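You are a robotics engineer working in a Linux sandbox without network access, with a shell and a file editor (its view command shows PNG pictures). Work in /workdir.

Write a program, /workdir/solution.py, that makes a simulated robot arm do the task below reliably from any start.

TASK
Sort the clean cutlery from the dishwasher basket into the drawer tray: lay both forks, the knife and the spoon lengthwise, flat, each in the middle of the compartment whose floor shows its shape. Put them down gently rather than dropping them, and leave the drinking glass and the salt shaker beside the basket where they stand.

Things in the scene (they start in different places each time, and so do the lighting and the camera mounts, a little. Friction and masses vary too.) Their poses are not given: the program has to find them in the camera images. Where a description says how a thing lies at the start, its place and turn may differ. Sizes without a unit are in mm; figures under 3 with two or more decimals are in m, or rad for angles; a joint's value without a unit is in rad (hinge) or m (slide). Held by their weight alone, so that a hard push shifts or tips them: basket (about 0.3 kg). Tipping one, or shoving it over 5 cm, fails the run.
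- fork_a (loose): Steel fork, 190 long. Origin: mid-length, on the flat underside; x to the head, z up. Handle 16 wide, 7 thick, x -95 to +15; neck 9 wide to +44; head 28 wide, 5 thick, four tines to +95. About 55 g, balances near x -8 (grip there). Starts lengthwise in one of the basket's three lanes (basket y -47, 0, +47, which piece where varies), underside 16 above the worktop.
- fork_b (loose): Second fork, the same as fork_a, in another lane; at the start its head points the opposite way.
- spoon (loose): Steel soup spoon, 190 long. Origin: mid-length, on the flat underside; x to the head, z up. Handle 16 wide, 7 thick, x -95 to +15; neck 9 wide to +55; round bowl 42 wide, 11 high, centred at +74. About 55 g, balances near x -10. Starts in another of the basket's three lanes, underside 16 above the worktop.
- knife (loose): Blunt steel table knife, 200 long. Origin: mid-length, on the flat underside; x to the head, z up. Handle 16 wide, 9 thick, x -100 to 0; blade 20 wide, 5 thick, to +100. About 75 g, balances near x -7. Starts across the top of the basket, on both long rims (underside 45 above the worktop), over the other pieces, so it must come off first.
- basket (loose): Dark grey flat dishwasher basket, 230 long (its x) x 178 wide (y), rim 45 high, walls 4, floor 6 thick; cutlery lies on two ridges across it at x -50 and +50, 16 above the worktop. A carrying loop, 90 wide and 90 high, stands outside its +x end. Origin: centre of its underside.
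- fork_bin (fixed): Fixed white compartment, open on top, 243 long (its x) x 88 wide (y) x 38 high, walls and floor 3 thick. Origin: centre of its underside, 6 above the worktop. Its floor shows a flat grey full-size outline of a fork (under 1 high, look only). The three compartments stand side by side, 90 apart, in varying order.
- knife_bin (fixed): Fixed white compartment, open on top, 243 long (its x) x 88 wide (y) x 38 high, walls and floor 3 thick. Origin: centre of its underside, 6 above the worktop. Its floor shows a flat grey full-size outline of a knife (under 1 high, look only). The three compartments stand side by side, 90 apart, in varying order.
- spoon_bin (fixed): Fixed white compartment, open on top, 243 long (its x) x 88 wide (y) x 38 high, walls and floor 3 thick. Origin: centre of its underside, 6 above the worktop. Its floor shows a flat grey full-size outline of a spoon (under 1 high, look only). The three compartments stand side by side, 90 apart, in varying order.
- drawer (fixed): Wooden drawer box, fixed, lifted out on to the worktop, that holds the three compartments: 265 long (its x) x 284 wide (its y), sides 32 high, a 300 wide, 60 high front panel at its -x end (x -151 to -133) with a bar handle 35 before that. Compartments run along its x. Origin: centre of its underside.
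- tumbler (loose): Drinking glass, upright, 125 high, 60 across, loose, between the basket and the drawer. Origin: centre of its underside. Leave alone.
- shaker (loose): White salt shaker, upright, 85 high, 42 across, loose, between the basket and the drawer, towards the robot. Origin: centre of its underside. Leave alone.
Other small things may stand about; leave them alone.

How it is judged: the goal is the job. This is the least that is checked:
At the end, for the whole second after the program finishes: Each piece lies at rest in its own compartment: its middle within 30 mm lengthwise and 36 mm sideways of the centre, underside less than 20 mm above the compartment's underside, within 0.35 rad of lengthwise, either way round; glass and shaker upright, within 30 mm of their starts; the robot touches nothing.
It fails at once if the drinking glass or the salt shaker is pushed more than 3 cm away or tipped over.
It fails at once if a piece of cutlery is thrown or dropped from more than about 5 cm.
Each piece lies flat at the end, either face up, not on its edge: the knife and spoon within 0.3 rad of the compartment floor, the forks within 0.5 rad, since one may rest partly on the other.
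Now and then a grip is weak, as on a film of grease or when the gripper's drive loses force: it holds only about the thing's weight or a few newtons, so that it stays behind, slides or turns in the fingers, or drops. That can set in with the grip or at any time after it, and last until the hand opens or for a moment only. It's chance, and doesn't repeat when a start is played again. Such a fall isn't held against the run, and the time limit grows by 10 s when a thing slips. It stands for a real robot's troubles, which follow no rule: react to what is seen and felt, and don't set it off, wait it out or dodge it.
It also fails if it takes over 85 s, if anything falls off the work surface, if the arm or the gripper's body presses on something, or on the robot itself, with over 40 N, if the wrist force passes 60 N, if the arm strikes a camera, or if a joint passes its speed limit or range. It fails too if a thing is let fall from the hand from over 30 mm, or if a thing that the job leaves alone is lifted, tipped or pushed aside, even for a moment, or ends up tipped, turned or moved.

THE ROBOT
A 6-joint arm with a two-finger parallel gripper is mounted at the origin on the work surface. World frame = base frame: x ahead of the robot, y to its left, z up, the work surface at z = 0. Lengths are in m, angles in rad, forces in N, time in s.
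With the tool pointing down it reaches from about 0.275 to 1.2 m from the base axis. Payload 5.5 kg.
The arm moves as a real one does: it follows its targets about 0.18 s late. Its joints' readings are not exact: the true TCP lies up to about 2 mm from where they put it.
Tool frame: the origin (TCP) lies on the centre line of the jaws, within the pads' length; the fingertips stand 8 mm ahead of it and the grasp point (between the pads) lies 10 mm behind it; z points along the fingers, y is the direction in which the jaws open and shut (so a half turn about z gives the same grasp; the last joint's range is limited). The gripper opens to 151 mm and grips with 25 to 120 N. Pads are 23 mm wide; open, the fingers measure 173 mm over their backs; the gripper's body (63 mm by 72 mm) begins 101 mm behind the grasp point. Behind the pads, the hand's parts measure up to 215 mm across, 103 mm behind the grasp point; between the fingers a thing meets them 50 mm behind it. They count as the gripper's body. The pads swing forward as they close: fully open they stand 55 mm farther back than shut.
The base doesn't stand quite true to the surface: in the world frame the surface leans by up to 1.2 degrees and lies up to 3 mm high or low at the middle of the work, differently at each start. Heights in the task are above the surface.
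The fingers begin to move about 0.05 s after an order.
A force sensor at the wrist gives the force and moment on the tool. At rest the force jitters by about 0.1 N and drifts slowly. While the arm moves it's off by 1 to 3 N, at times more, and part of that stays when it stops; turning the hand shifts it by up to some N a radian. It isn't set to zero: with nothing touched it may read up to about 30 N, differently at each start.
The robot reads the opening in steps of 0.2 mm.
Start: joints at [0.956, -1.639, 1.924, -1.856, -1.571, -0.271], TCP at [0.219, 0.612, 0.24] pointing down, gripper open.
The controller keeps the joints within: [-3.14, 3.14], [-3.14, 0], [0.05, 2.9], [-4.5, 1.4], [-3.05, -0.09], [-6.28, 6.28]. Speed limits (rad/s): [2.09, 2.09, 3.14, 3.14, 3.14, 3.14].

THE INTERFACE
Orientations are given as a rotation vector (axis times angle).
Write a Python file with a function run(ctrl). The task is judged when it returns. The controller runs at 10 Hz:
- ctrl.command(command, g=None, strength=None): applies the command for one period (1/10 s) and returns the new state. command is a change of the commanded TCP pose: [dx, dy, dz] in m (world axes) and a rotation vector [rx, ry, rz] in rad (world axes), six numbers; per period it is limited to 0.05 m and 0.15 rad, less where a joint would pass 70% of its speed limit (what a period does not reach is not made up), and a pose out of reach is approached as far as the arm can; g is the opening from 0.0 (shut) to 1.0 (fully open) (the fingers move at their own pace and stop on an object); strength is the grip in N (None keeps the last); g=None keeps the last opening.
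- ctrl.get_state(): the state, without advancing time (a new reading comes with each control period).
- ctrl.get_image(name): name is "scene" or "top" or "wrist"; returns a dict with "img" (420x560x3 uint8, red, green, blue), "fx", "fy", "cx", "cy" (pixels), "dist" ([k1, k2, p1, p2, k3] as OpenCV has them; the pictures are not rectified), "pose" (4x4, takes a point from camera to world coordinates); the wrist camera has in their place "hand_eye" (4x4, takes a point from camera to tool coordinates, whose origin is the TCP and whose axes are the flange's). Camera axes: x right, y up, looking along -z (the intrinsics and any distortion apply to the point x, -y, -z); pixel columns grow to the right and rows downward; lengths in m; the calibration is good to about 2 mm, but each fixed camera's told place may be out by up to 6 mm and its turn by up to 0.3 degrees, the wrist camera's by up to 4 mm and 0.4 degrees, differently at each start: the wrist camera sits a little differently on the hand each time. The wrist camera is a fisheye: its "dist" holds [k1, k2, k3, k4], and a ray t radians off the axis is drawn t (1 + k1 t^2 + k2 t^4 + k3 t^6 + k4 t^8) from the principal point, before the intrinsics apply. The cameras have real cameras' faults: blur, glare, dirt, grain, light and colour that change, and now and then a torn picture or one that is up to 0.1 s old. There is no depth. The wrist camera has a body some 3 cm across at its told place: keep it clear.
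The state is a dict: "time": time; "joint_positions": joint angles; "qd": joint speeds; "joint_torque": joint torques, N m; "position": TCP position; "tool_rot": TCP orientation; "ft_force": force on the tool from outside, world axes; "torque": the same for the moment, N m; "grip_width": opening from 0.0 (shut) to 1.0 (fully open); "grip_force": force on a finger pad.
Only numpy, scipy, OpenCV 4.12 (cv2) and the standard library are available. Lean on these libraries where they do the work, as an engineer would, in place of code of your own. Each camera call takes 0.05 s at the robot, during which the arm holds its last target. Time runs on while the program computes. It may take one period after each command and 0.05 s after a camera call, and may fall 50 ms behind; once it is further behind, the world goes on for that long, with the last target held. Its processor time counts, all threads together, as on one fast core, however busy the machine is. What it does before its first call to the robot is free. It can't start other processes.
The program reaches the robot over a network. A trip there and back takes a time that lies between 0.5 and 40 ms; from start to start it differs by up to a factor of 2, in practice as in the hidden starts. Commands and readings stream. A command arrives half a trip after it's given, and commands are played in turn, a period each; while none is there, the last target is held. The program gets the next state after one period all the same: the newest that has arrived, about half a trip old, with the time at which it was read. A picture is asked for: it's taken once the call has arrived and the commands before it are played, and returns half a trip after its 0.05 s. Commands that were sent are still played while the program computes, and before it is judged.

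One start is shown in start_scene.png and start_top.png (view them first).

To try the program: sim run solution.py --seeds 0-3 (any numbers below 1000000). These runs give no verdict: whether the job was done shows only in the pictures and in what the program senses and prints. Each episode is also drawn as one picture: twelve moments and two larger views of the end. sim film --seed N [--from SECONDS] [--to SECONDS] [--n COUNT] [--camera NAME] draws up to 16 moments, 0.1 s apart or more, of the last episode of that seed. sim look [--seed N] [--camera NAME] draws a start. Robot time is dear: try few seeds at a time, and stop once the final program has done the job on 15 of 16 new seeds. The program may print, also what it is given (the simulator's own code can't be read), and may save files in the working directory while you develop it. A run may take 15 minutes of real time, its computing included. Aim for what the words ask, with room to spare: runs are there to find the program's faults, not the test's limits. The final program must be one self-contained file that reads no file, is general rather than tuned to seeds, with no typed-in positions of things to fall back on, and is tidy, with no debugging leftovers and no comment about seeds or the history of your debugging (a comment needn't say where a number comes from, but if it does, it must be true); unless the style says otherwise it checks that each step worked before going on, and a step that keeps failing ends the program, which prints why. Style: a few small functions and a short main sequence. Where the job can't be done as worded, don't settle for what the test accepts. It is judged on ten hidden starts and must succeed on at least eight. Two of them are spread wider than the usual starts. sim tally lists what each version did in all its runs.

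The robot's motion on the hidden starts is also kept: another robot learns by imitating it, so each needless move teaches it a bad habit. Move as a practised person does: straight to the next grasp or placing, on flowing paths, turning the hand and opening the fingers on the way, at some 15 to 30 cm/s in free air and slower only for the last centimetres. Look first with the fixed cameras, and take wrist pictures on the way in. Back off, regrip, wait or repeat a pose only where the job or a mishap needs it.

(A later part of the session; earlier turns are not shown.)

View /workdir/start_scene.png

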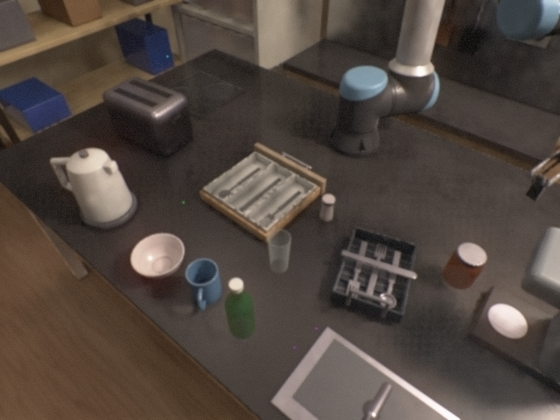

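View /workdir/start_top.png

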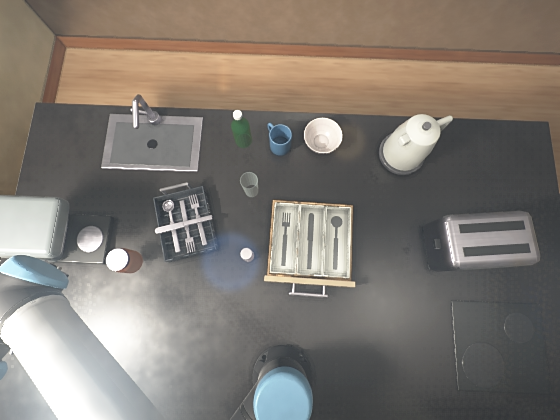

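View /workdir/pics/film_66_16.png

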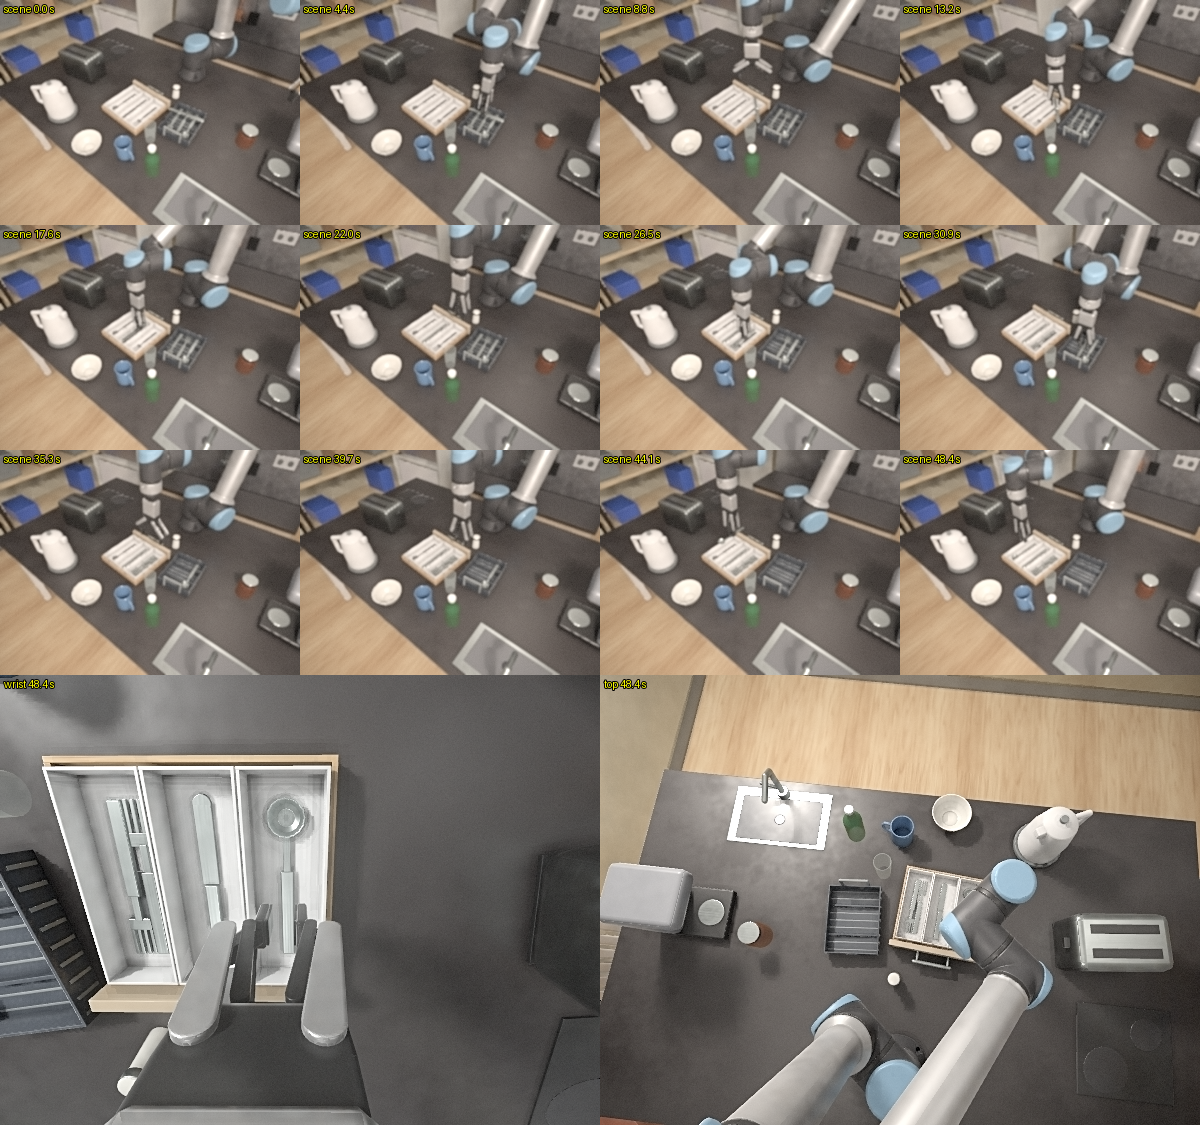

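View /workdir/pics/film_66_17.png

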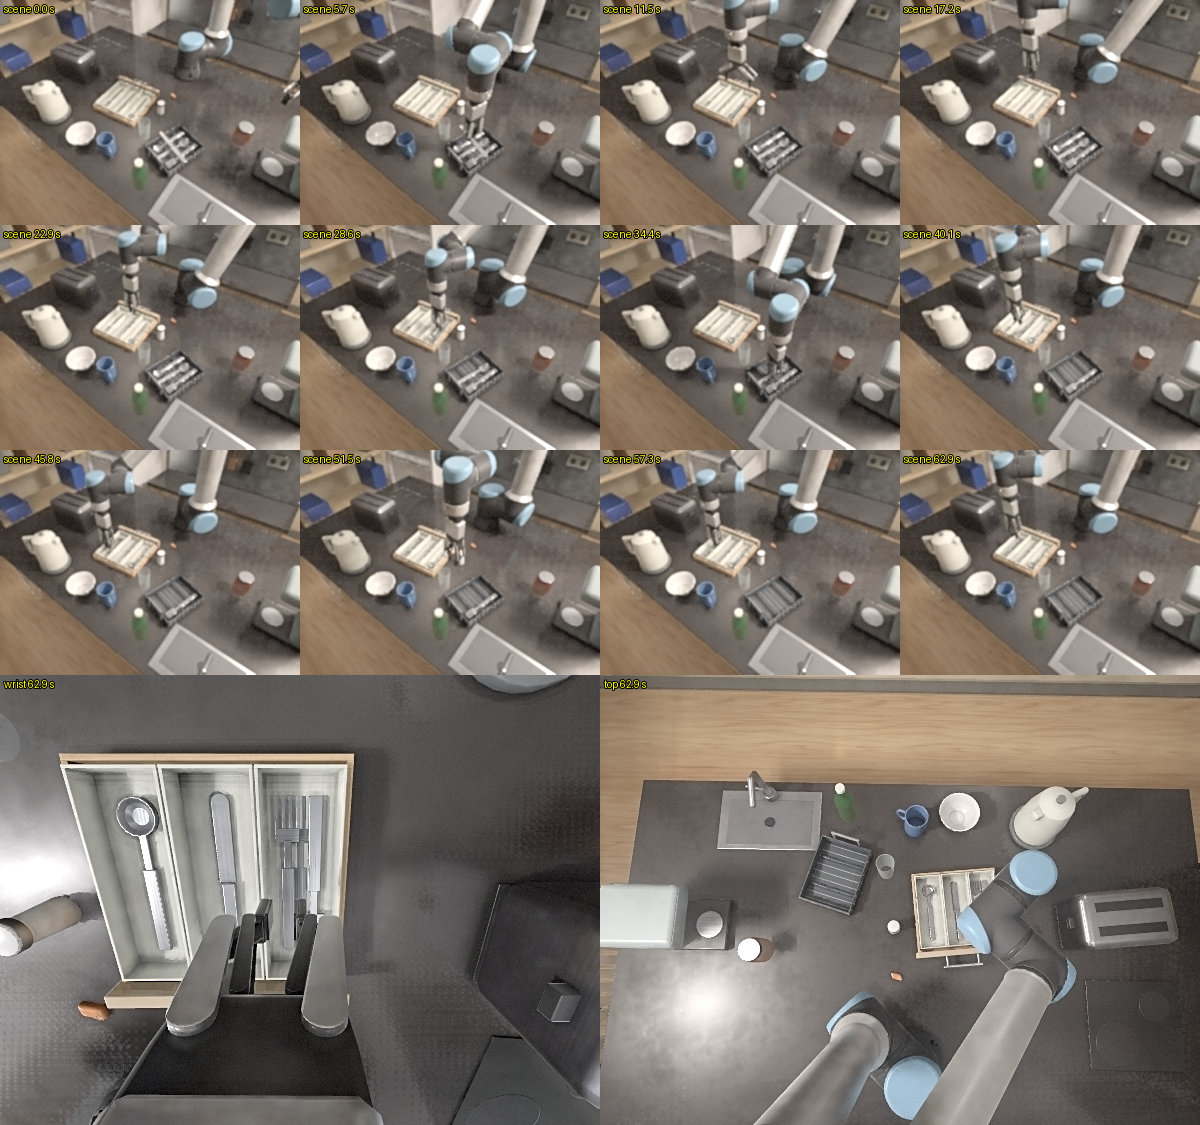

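```bash
cd /workdir && cat > mont.py <<'P'
import sys,glob,cv2,numpy as np,os
seeds=sys.argv[1:]
ims=[]
for s in seeds:
    f=max(glob.glob(f'pics/film_*_{s}.png'),key=os.path.getmtime); m=cv2.imread(f)
    a=m[675:,:].copy(); cv2.putText(a,s,(520,40),0,1,(0,0,255),2); ims.append(a)
cv2.imwrite('m.png',np.vstack(ims))
P
md5sum solution.py; sim run solution.py --seeds 300-307
```

```text
d4025f021ed32f958ca903c9f22a2fd9  solution.py
seed 300: ran (36.38 s, 0.6 s of it while the program computed)
  peaks (forces smoothed over 0.04 s; joint_speed as a share of its limit): {'wrist_N': 21.47, 'joint_speed': 0.26}
  printed:
    all four pieces are sorted
seed 301: ran (37.48 s, 0.6 s of it while the program computed)
  peaks (forces smoothed over 0.04 s; joint_speed as a share of its limit): {'wrist_N': 28.68, 'joint_speed': 0.34}
  printed:
    all four pieces are sorted
seed 302: ran (40.58 s, 0.63 s of it while the program computed)
  peaks (forces smoothed over 0.04 s; joint_speed as a share of its limit): {'wrist_N': 18.3, 'joint_speed': 0.3}
  printed:
    all four pieces are sorted
seed 303: ran (39.97 s, 0.65 s of it while the program computed)
  peaks (forces smoothed over 0.04 s; joint_speed as a share of its limit): {'wrist_N': 28.54, 'joint_speed': 0.27}
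  printed:
    all four pieces are sorted
seed 304: ran (40.23 s, 0.65 s of it while the program computed)
  peaks (forces smoothed over 0.04 s; joint_speed as a share of its limit): {'wrist_N': 28.6, 'joint_speed': 0.33}
  printed:
    all four pieces are sorted
seed 305: ran (41.46 s, 0.59 s of it while the program computed)
  peaks (forces smoothed over 0.04 s; joint_speed as a share of its limit): {'wrist_N': 26.32, 'joint_speed': 0.25}
  printed:
    lost the fork at 15.8 s
    all four pieces are sorted
seed 306: ran (39.48 s, 0.66 s of it while the program computed)
  peaks (forces smoothed over 0.04 s; joint_speed as a share of its limit): {'wrist_N': 31.44, 'joint_speed': 0.33}
  printed:
    all four pieces are sorted
seed 307: ran (39.44 s, 0.66 s of it while the program computed)
  peaks (forces smoothed over 0.04 s; joint_speed as a share of its limit): {'wrist_N': 30.73, 'joint_speed': 0.32}
  printed:
    all four pieces are sorted
seed 300 drawn, picture: /workdir/pics/film_74_300.png
seed 301 drawn, picture: /workdir/pics/film_74_301.png
seed 302 drawn, picture: /workdir/pics/film_74_302.png
seed 303 drawn, picture: /workdir/pics/film_74_303.png
seed 304 drawn, picture: /workdir/pics/film_74_304.png
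seed 305 drawn, picture: /workdir/pics/film_74_305.png
seed 306 drawn, picture: /workdir/pics/film_74_306.png
seed 307 drawn, picture: /workdir/pics/film_74_307.png
8 run
```

```bash
cd /workdir && python3 mont.py 300 301 302 303 && cp m.png m1.png && python3 mont.py 304 305 306 307 && cp m.png m2.png
```

View /workdir/m1.png

View /workdir/m2.png

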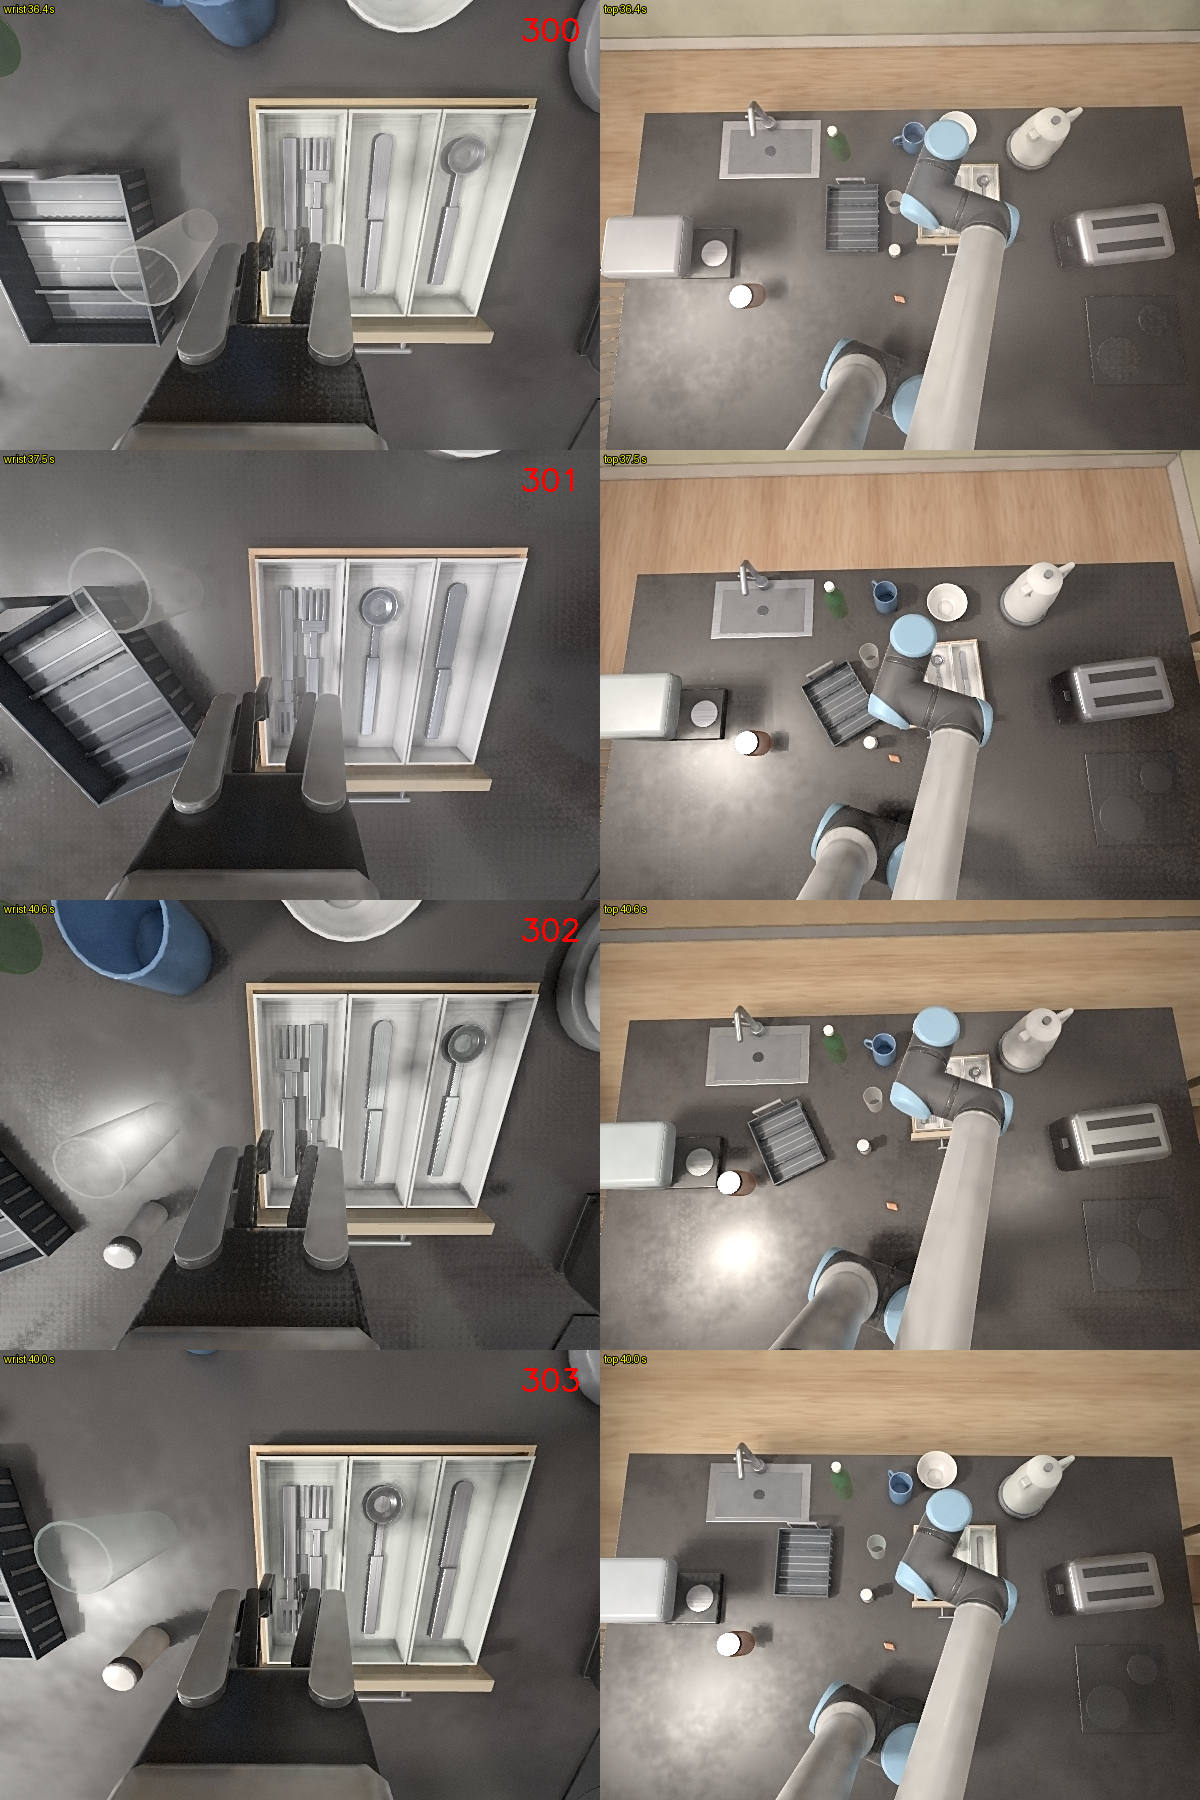

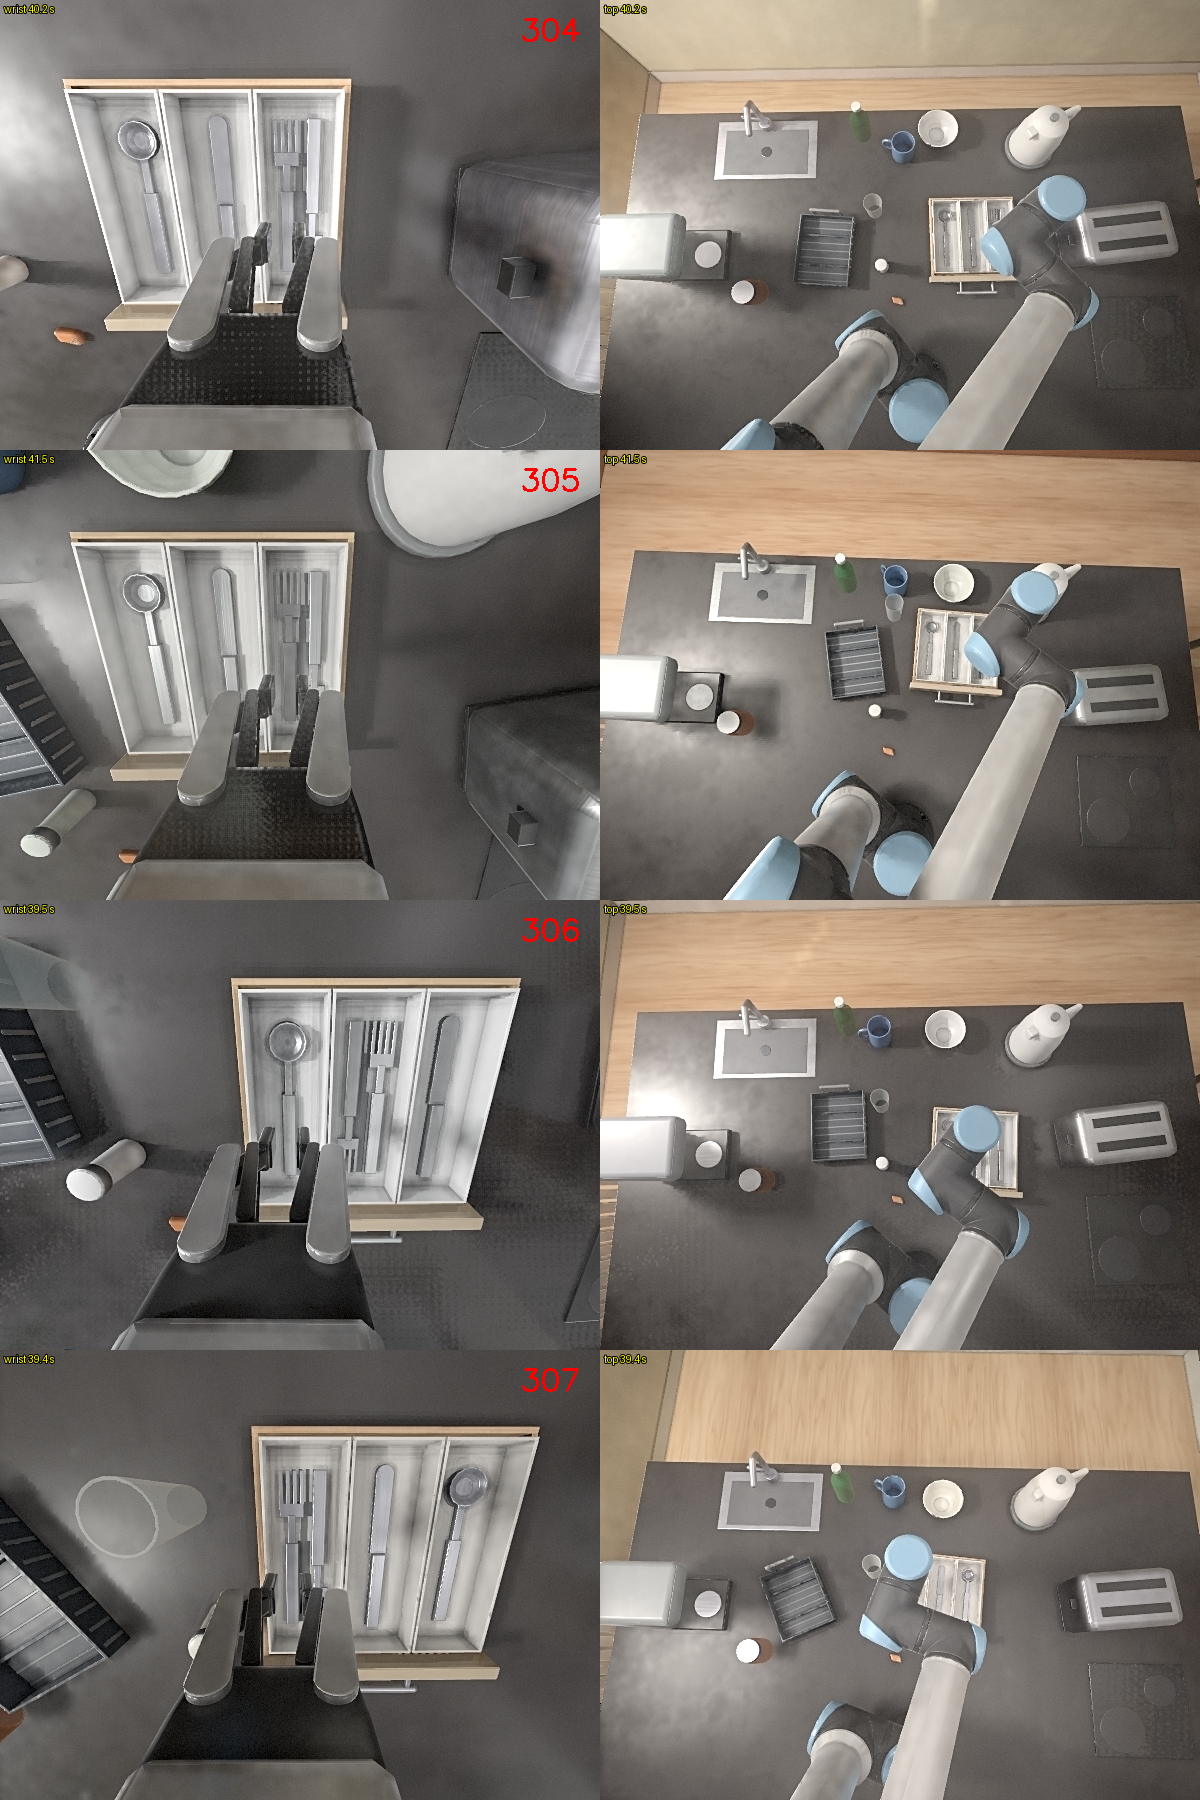

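```bash
cd /workdir && sim run solution.py --seeds 308-315 && python3 mont.py 308 309 310 311 && cp m.png m1.png && python3 mont.py 312 313 314 315 && cp m.png m2.png
```

View /workdir/m1.png

View /workdir/m2.png

```text
seed 308: ran (37.55 s, 0.67 s of it while the program computed)
  peaks (forces smoothed over 0.04 s; joint_speed as a share of its limit): {'wrist_N': 16.05, 'joint_speed': 0.3}
  printed:
    all four pieces are sorted
seed 309: ran (45.19 s, 0.65 s of it while the program computed)
  peaks (forces smoothed over 0.04 s; joint_speed as a share of its limit): {'wrist_N': 31.16, 'joint_speed': 0.3}
  printed:
    lost the fork at 15.2 s
    lost the fork at 35.3 s
    all four pieces are sorted
seed 310: ran (40.85 s, 0.68 s of it while the program computed)
  peaks (forces smoothed over 0.04 s; joint_speed as a share of its limit): {'wrist_N': 17.58, 'joint_speed': 0.33}
  printed:
    all four pieces are sorted
seed 311: ran (40.65 s, 0.67 s of it while the program computed)
  peaks (forces smoothed over 0.04 s; joint_speed as a share of its limit): {'wrist_N': 15.95, 'joint_speed': 0.25}
  printed:
    lost the knife at 6.0 s
    all four pieces are sorted
seed 312: ran (42.94 s, 0.62 s of it while the program computed)
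  peaks (forces smoothed over 0.04 s; joint_speed as a share of its limit): {'wrist_N': 16.98, 'joint_speed': 0.26}
  printed:
    lost the fork at 15.2 s
    all four pieces are sorted
seed 313: ran (40.12 s, 0.59 s of it while the program computed)
  peaks (forces smoothed over 0.04 s; joint_speed as a share of its limit): {'wrist_N': 19.57, 'joint_speed': 0.26}
  printed:
    lost the fork at 15.1 s
    all four pieces are sorted
seed 314: ran (38.42 s, 0.68 s of it while the program computed)
  peaks (forces smoothed over 0.04 s; joint_speed as a share of its limit): {'wrist_N': 19.67, 'joint_speed': 0.28}
  printed:
    all four pieces are sorted
seed 315: ran (40.44 s, 0.57 s of it while the program computed)
  peaks (forces smoothed over 0.04 s; joint_speed as a share of its limit): {'wrist_N': 22.36, 'joint_speed': 0.31}
  printed:
    all four pieces are sorted
seed 308 drawn, picture: /workdir/pics/film_82_308.png
seed 309 drawn, picture: /workdir/pics/film_82_309.png
seed 310 drawn, picture: /workdir/pics/film_82_310.png
seed 311 drawn, picture: /workdir/pics/film_82_311.png
seed 312 drawn, picture: /workdir/pics/film_82_312.png
seed 313 drawn, picture: /workdir/pics/film_82_313.png
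seed 314 drawn, picture: /workdir/pics/film_82_314.png
seed 315 drawn, picture: /workdir/pics/film_82_315.png
8 run
```

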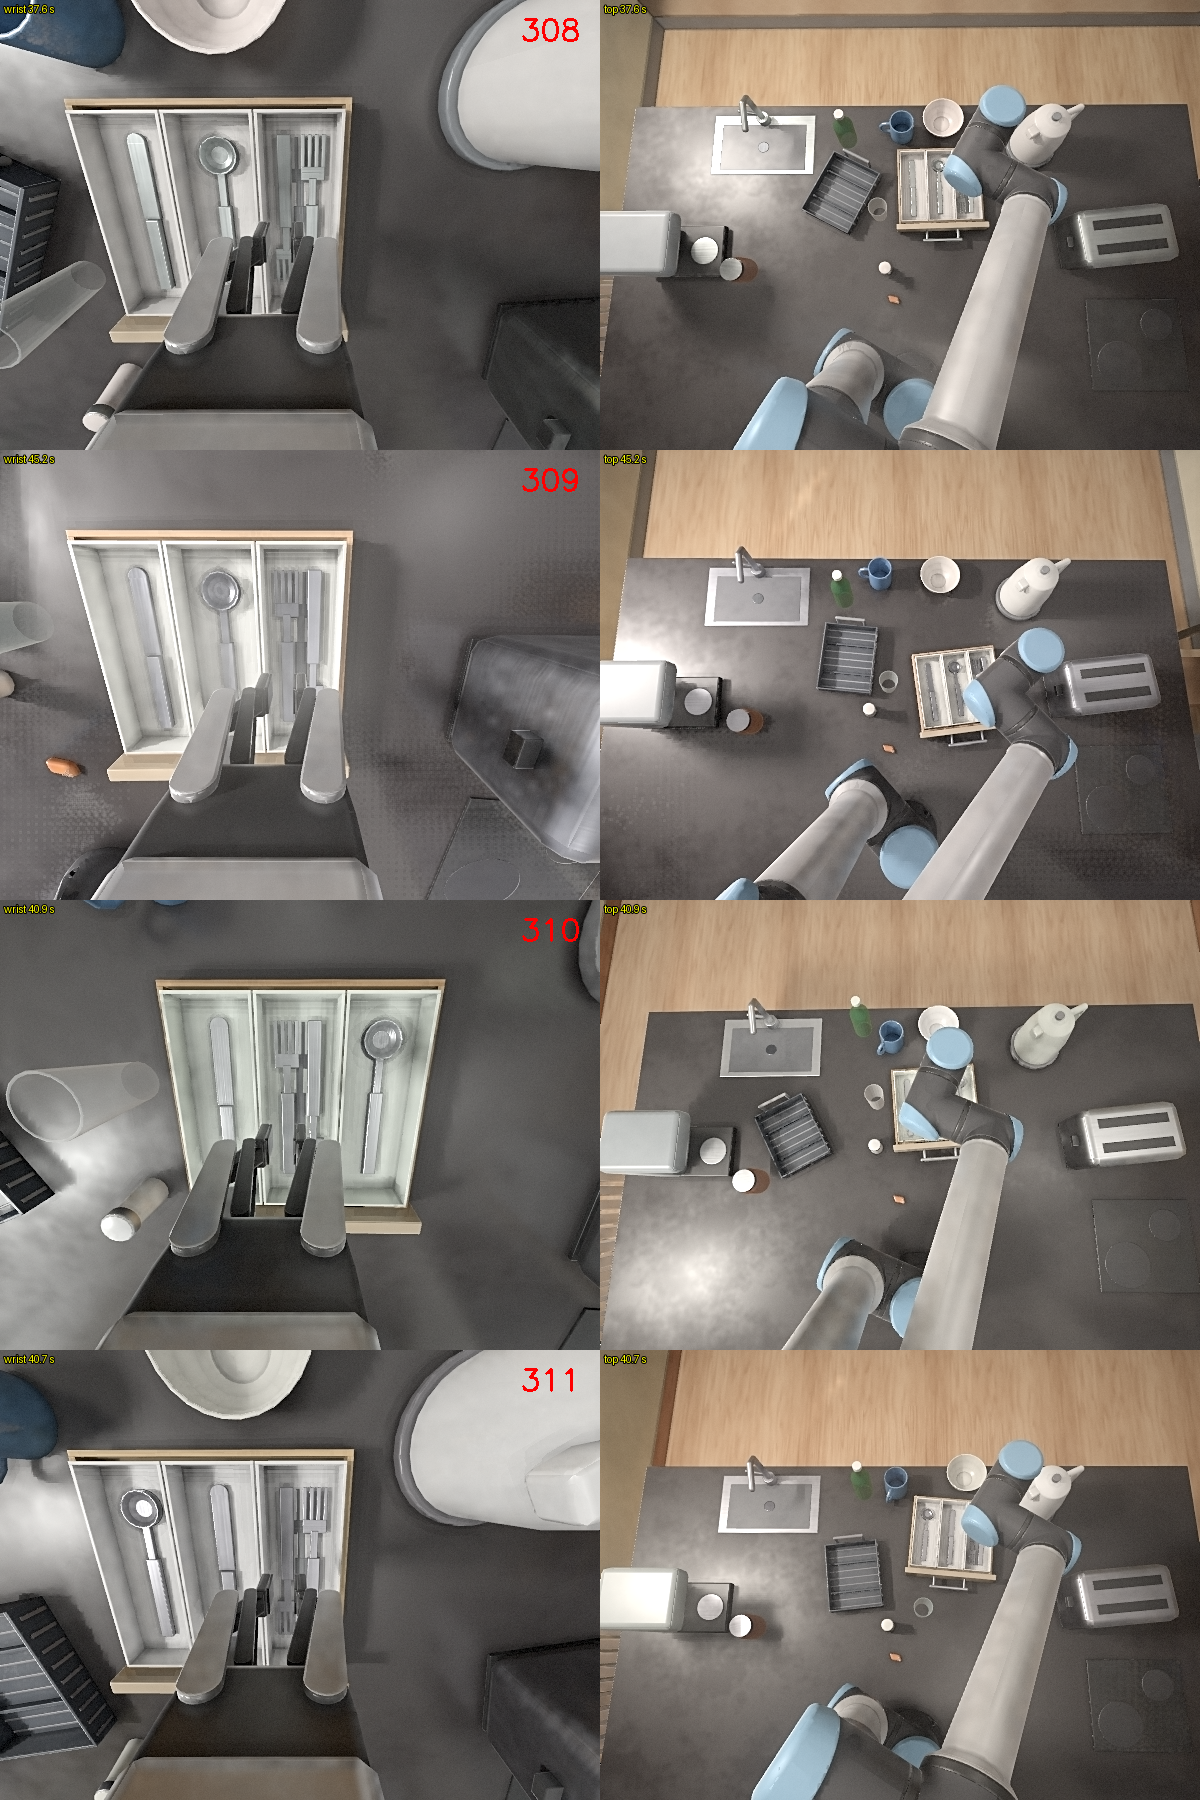

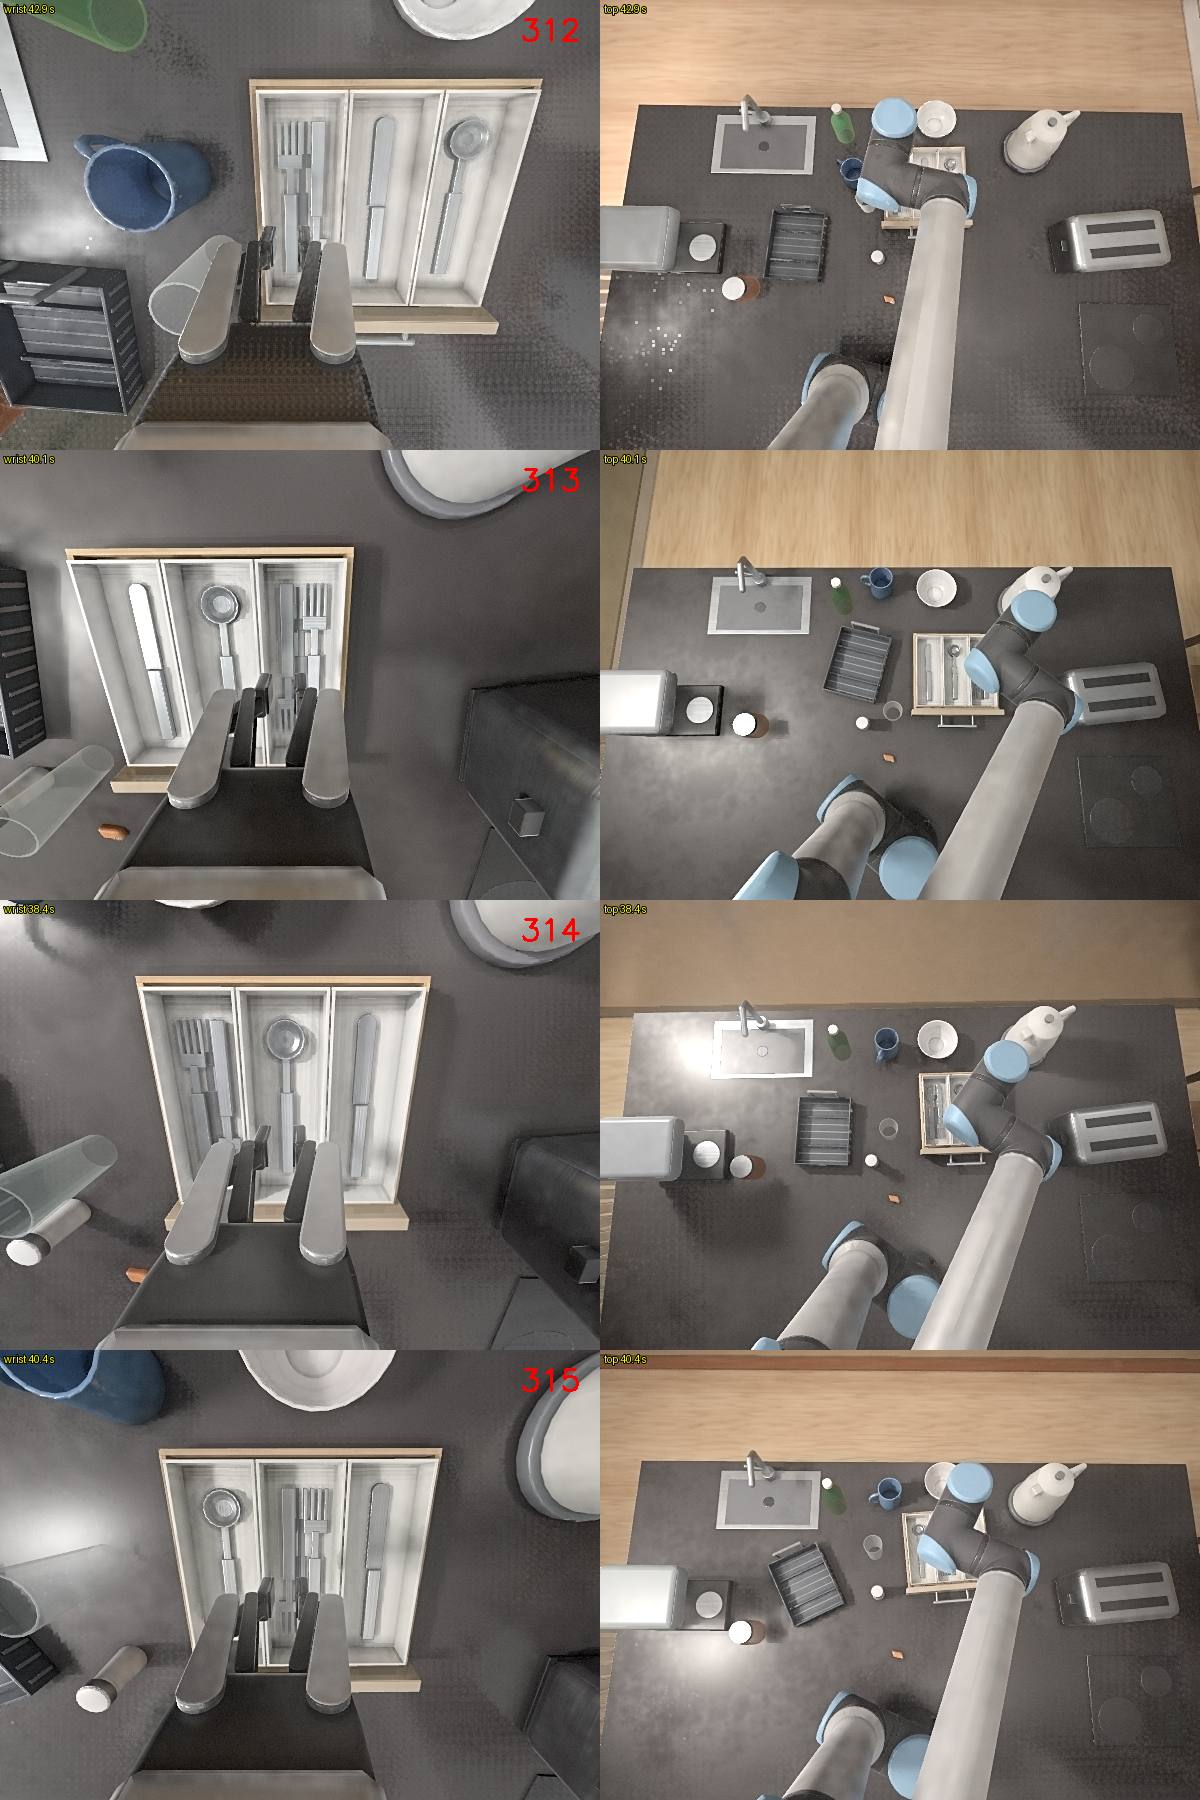

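```bash
cd /workdir && sim film --seed 312 --from 13.8 --to 15.3 --n 16 --camera wrist; sim film --seed 313 --from 13.7 --to 15.2 --n 16 --camera wrist; sim tally | tail -15
```

```text
picture: /workdir/pics/part_1_312.png
picture: /workdir/pics/part_2_313.png
versions 1-6: 30 runs
version 7, dev.py: 1 runs, on seeds 4; peak wrist force 27 N, highest fall 1 mm, largest shift of a thing to be left alone 0 mm
version 8, dev.py: 3 runs, on seeds 7-9; peak wrist force 26 N, highest fall 1 mm, largest shift of a thing to be left alone 0 mm
version 9, dev.py: 1 runs, on seeds 10; peak wrist force 12 N, highest fall 100 mm, largest shift of a thing to be left alone 0 mm
version 10, dev.py: 3 runs, on seeds 10-12; peak wrist force 60 N, highest fall 123 mm, largest shift of a thing to be left alone 2 mm
version 11, dev.py: 4 runs, on seeds 13-16; peak wrist force 25 N, highest fall 105 mm, largest shift of a thing to be left alone 0 mm
version 12, dev.py: 2 runs, on seeds 16-17; peak wrist force 64 N, highest fall 96 mm, largest shift of a thing to be left alone 0 mm
version 13, dev.py: 2 runs, on seeds 18-19; peak wrist force 54 N, highest fall 122 mm, largest shift of a thing to be left alone 0 mm
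version 14, dev.py: 1 runs, on seeds 10; peak wrist force 26 N, highest fall 110 mm, largest shift of a thing to be left alone 0 mm
version 15, dev.py: 8 runs, on seeds 200-207; peak wrist force 60 N, highest fall 2 mm, largest shift of a thing to be left alone 0 mm
version 16, dev.py: 9 runs, on seeds 202,208-215; peak wrist force 29 N, highest fall 1 mm, largest shift of a thing to be left alone 0 mm
version 17, dev.py: 2 runs, on seeds 16-17; peak wrist force 35 N, highest fall 95 mm, largest shift of a thing to be left alone 0 mm
version 18, solution.py as it stands: 16 runs, on seeds 300-315; peak wrist force 31 N, highest fall 2 mm, largest shift of a thing to be left alone 0 mm
```

View /workdir/pics/part_1_312.png

View /workdir/pics/part_2_313.png

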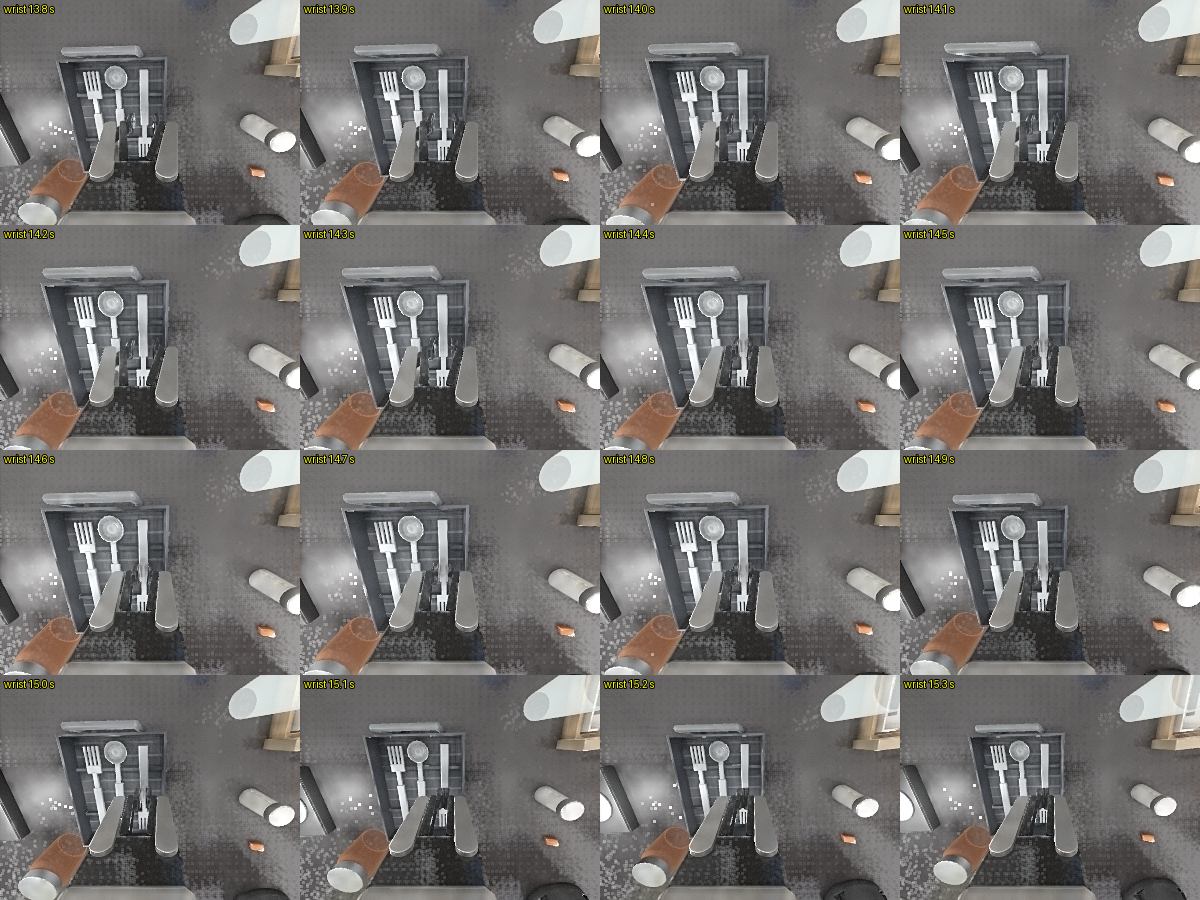

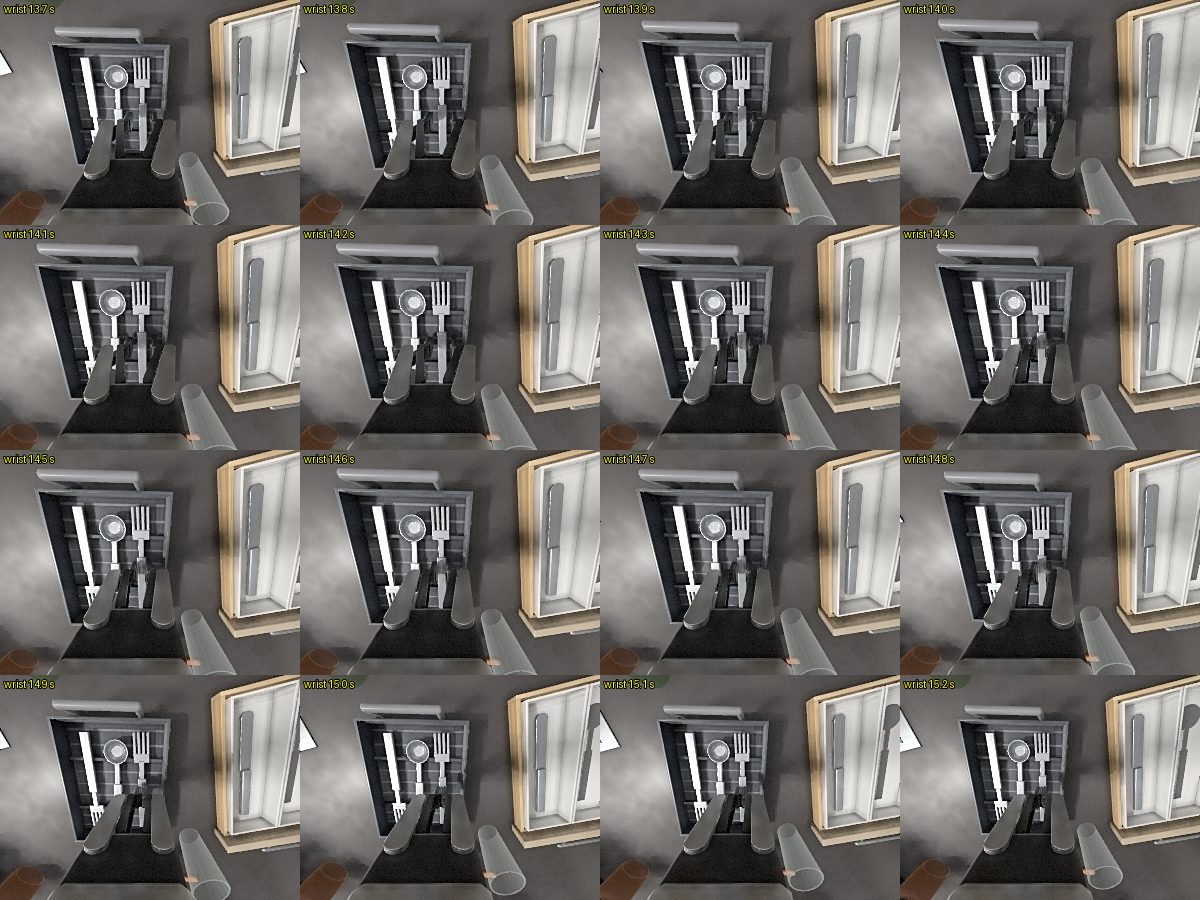

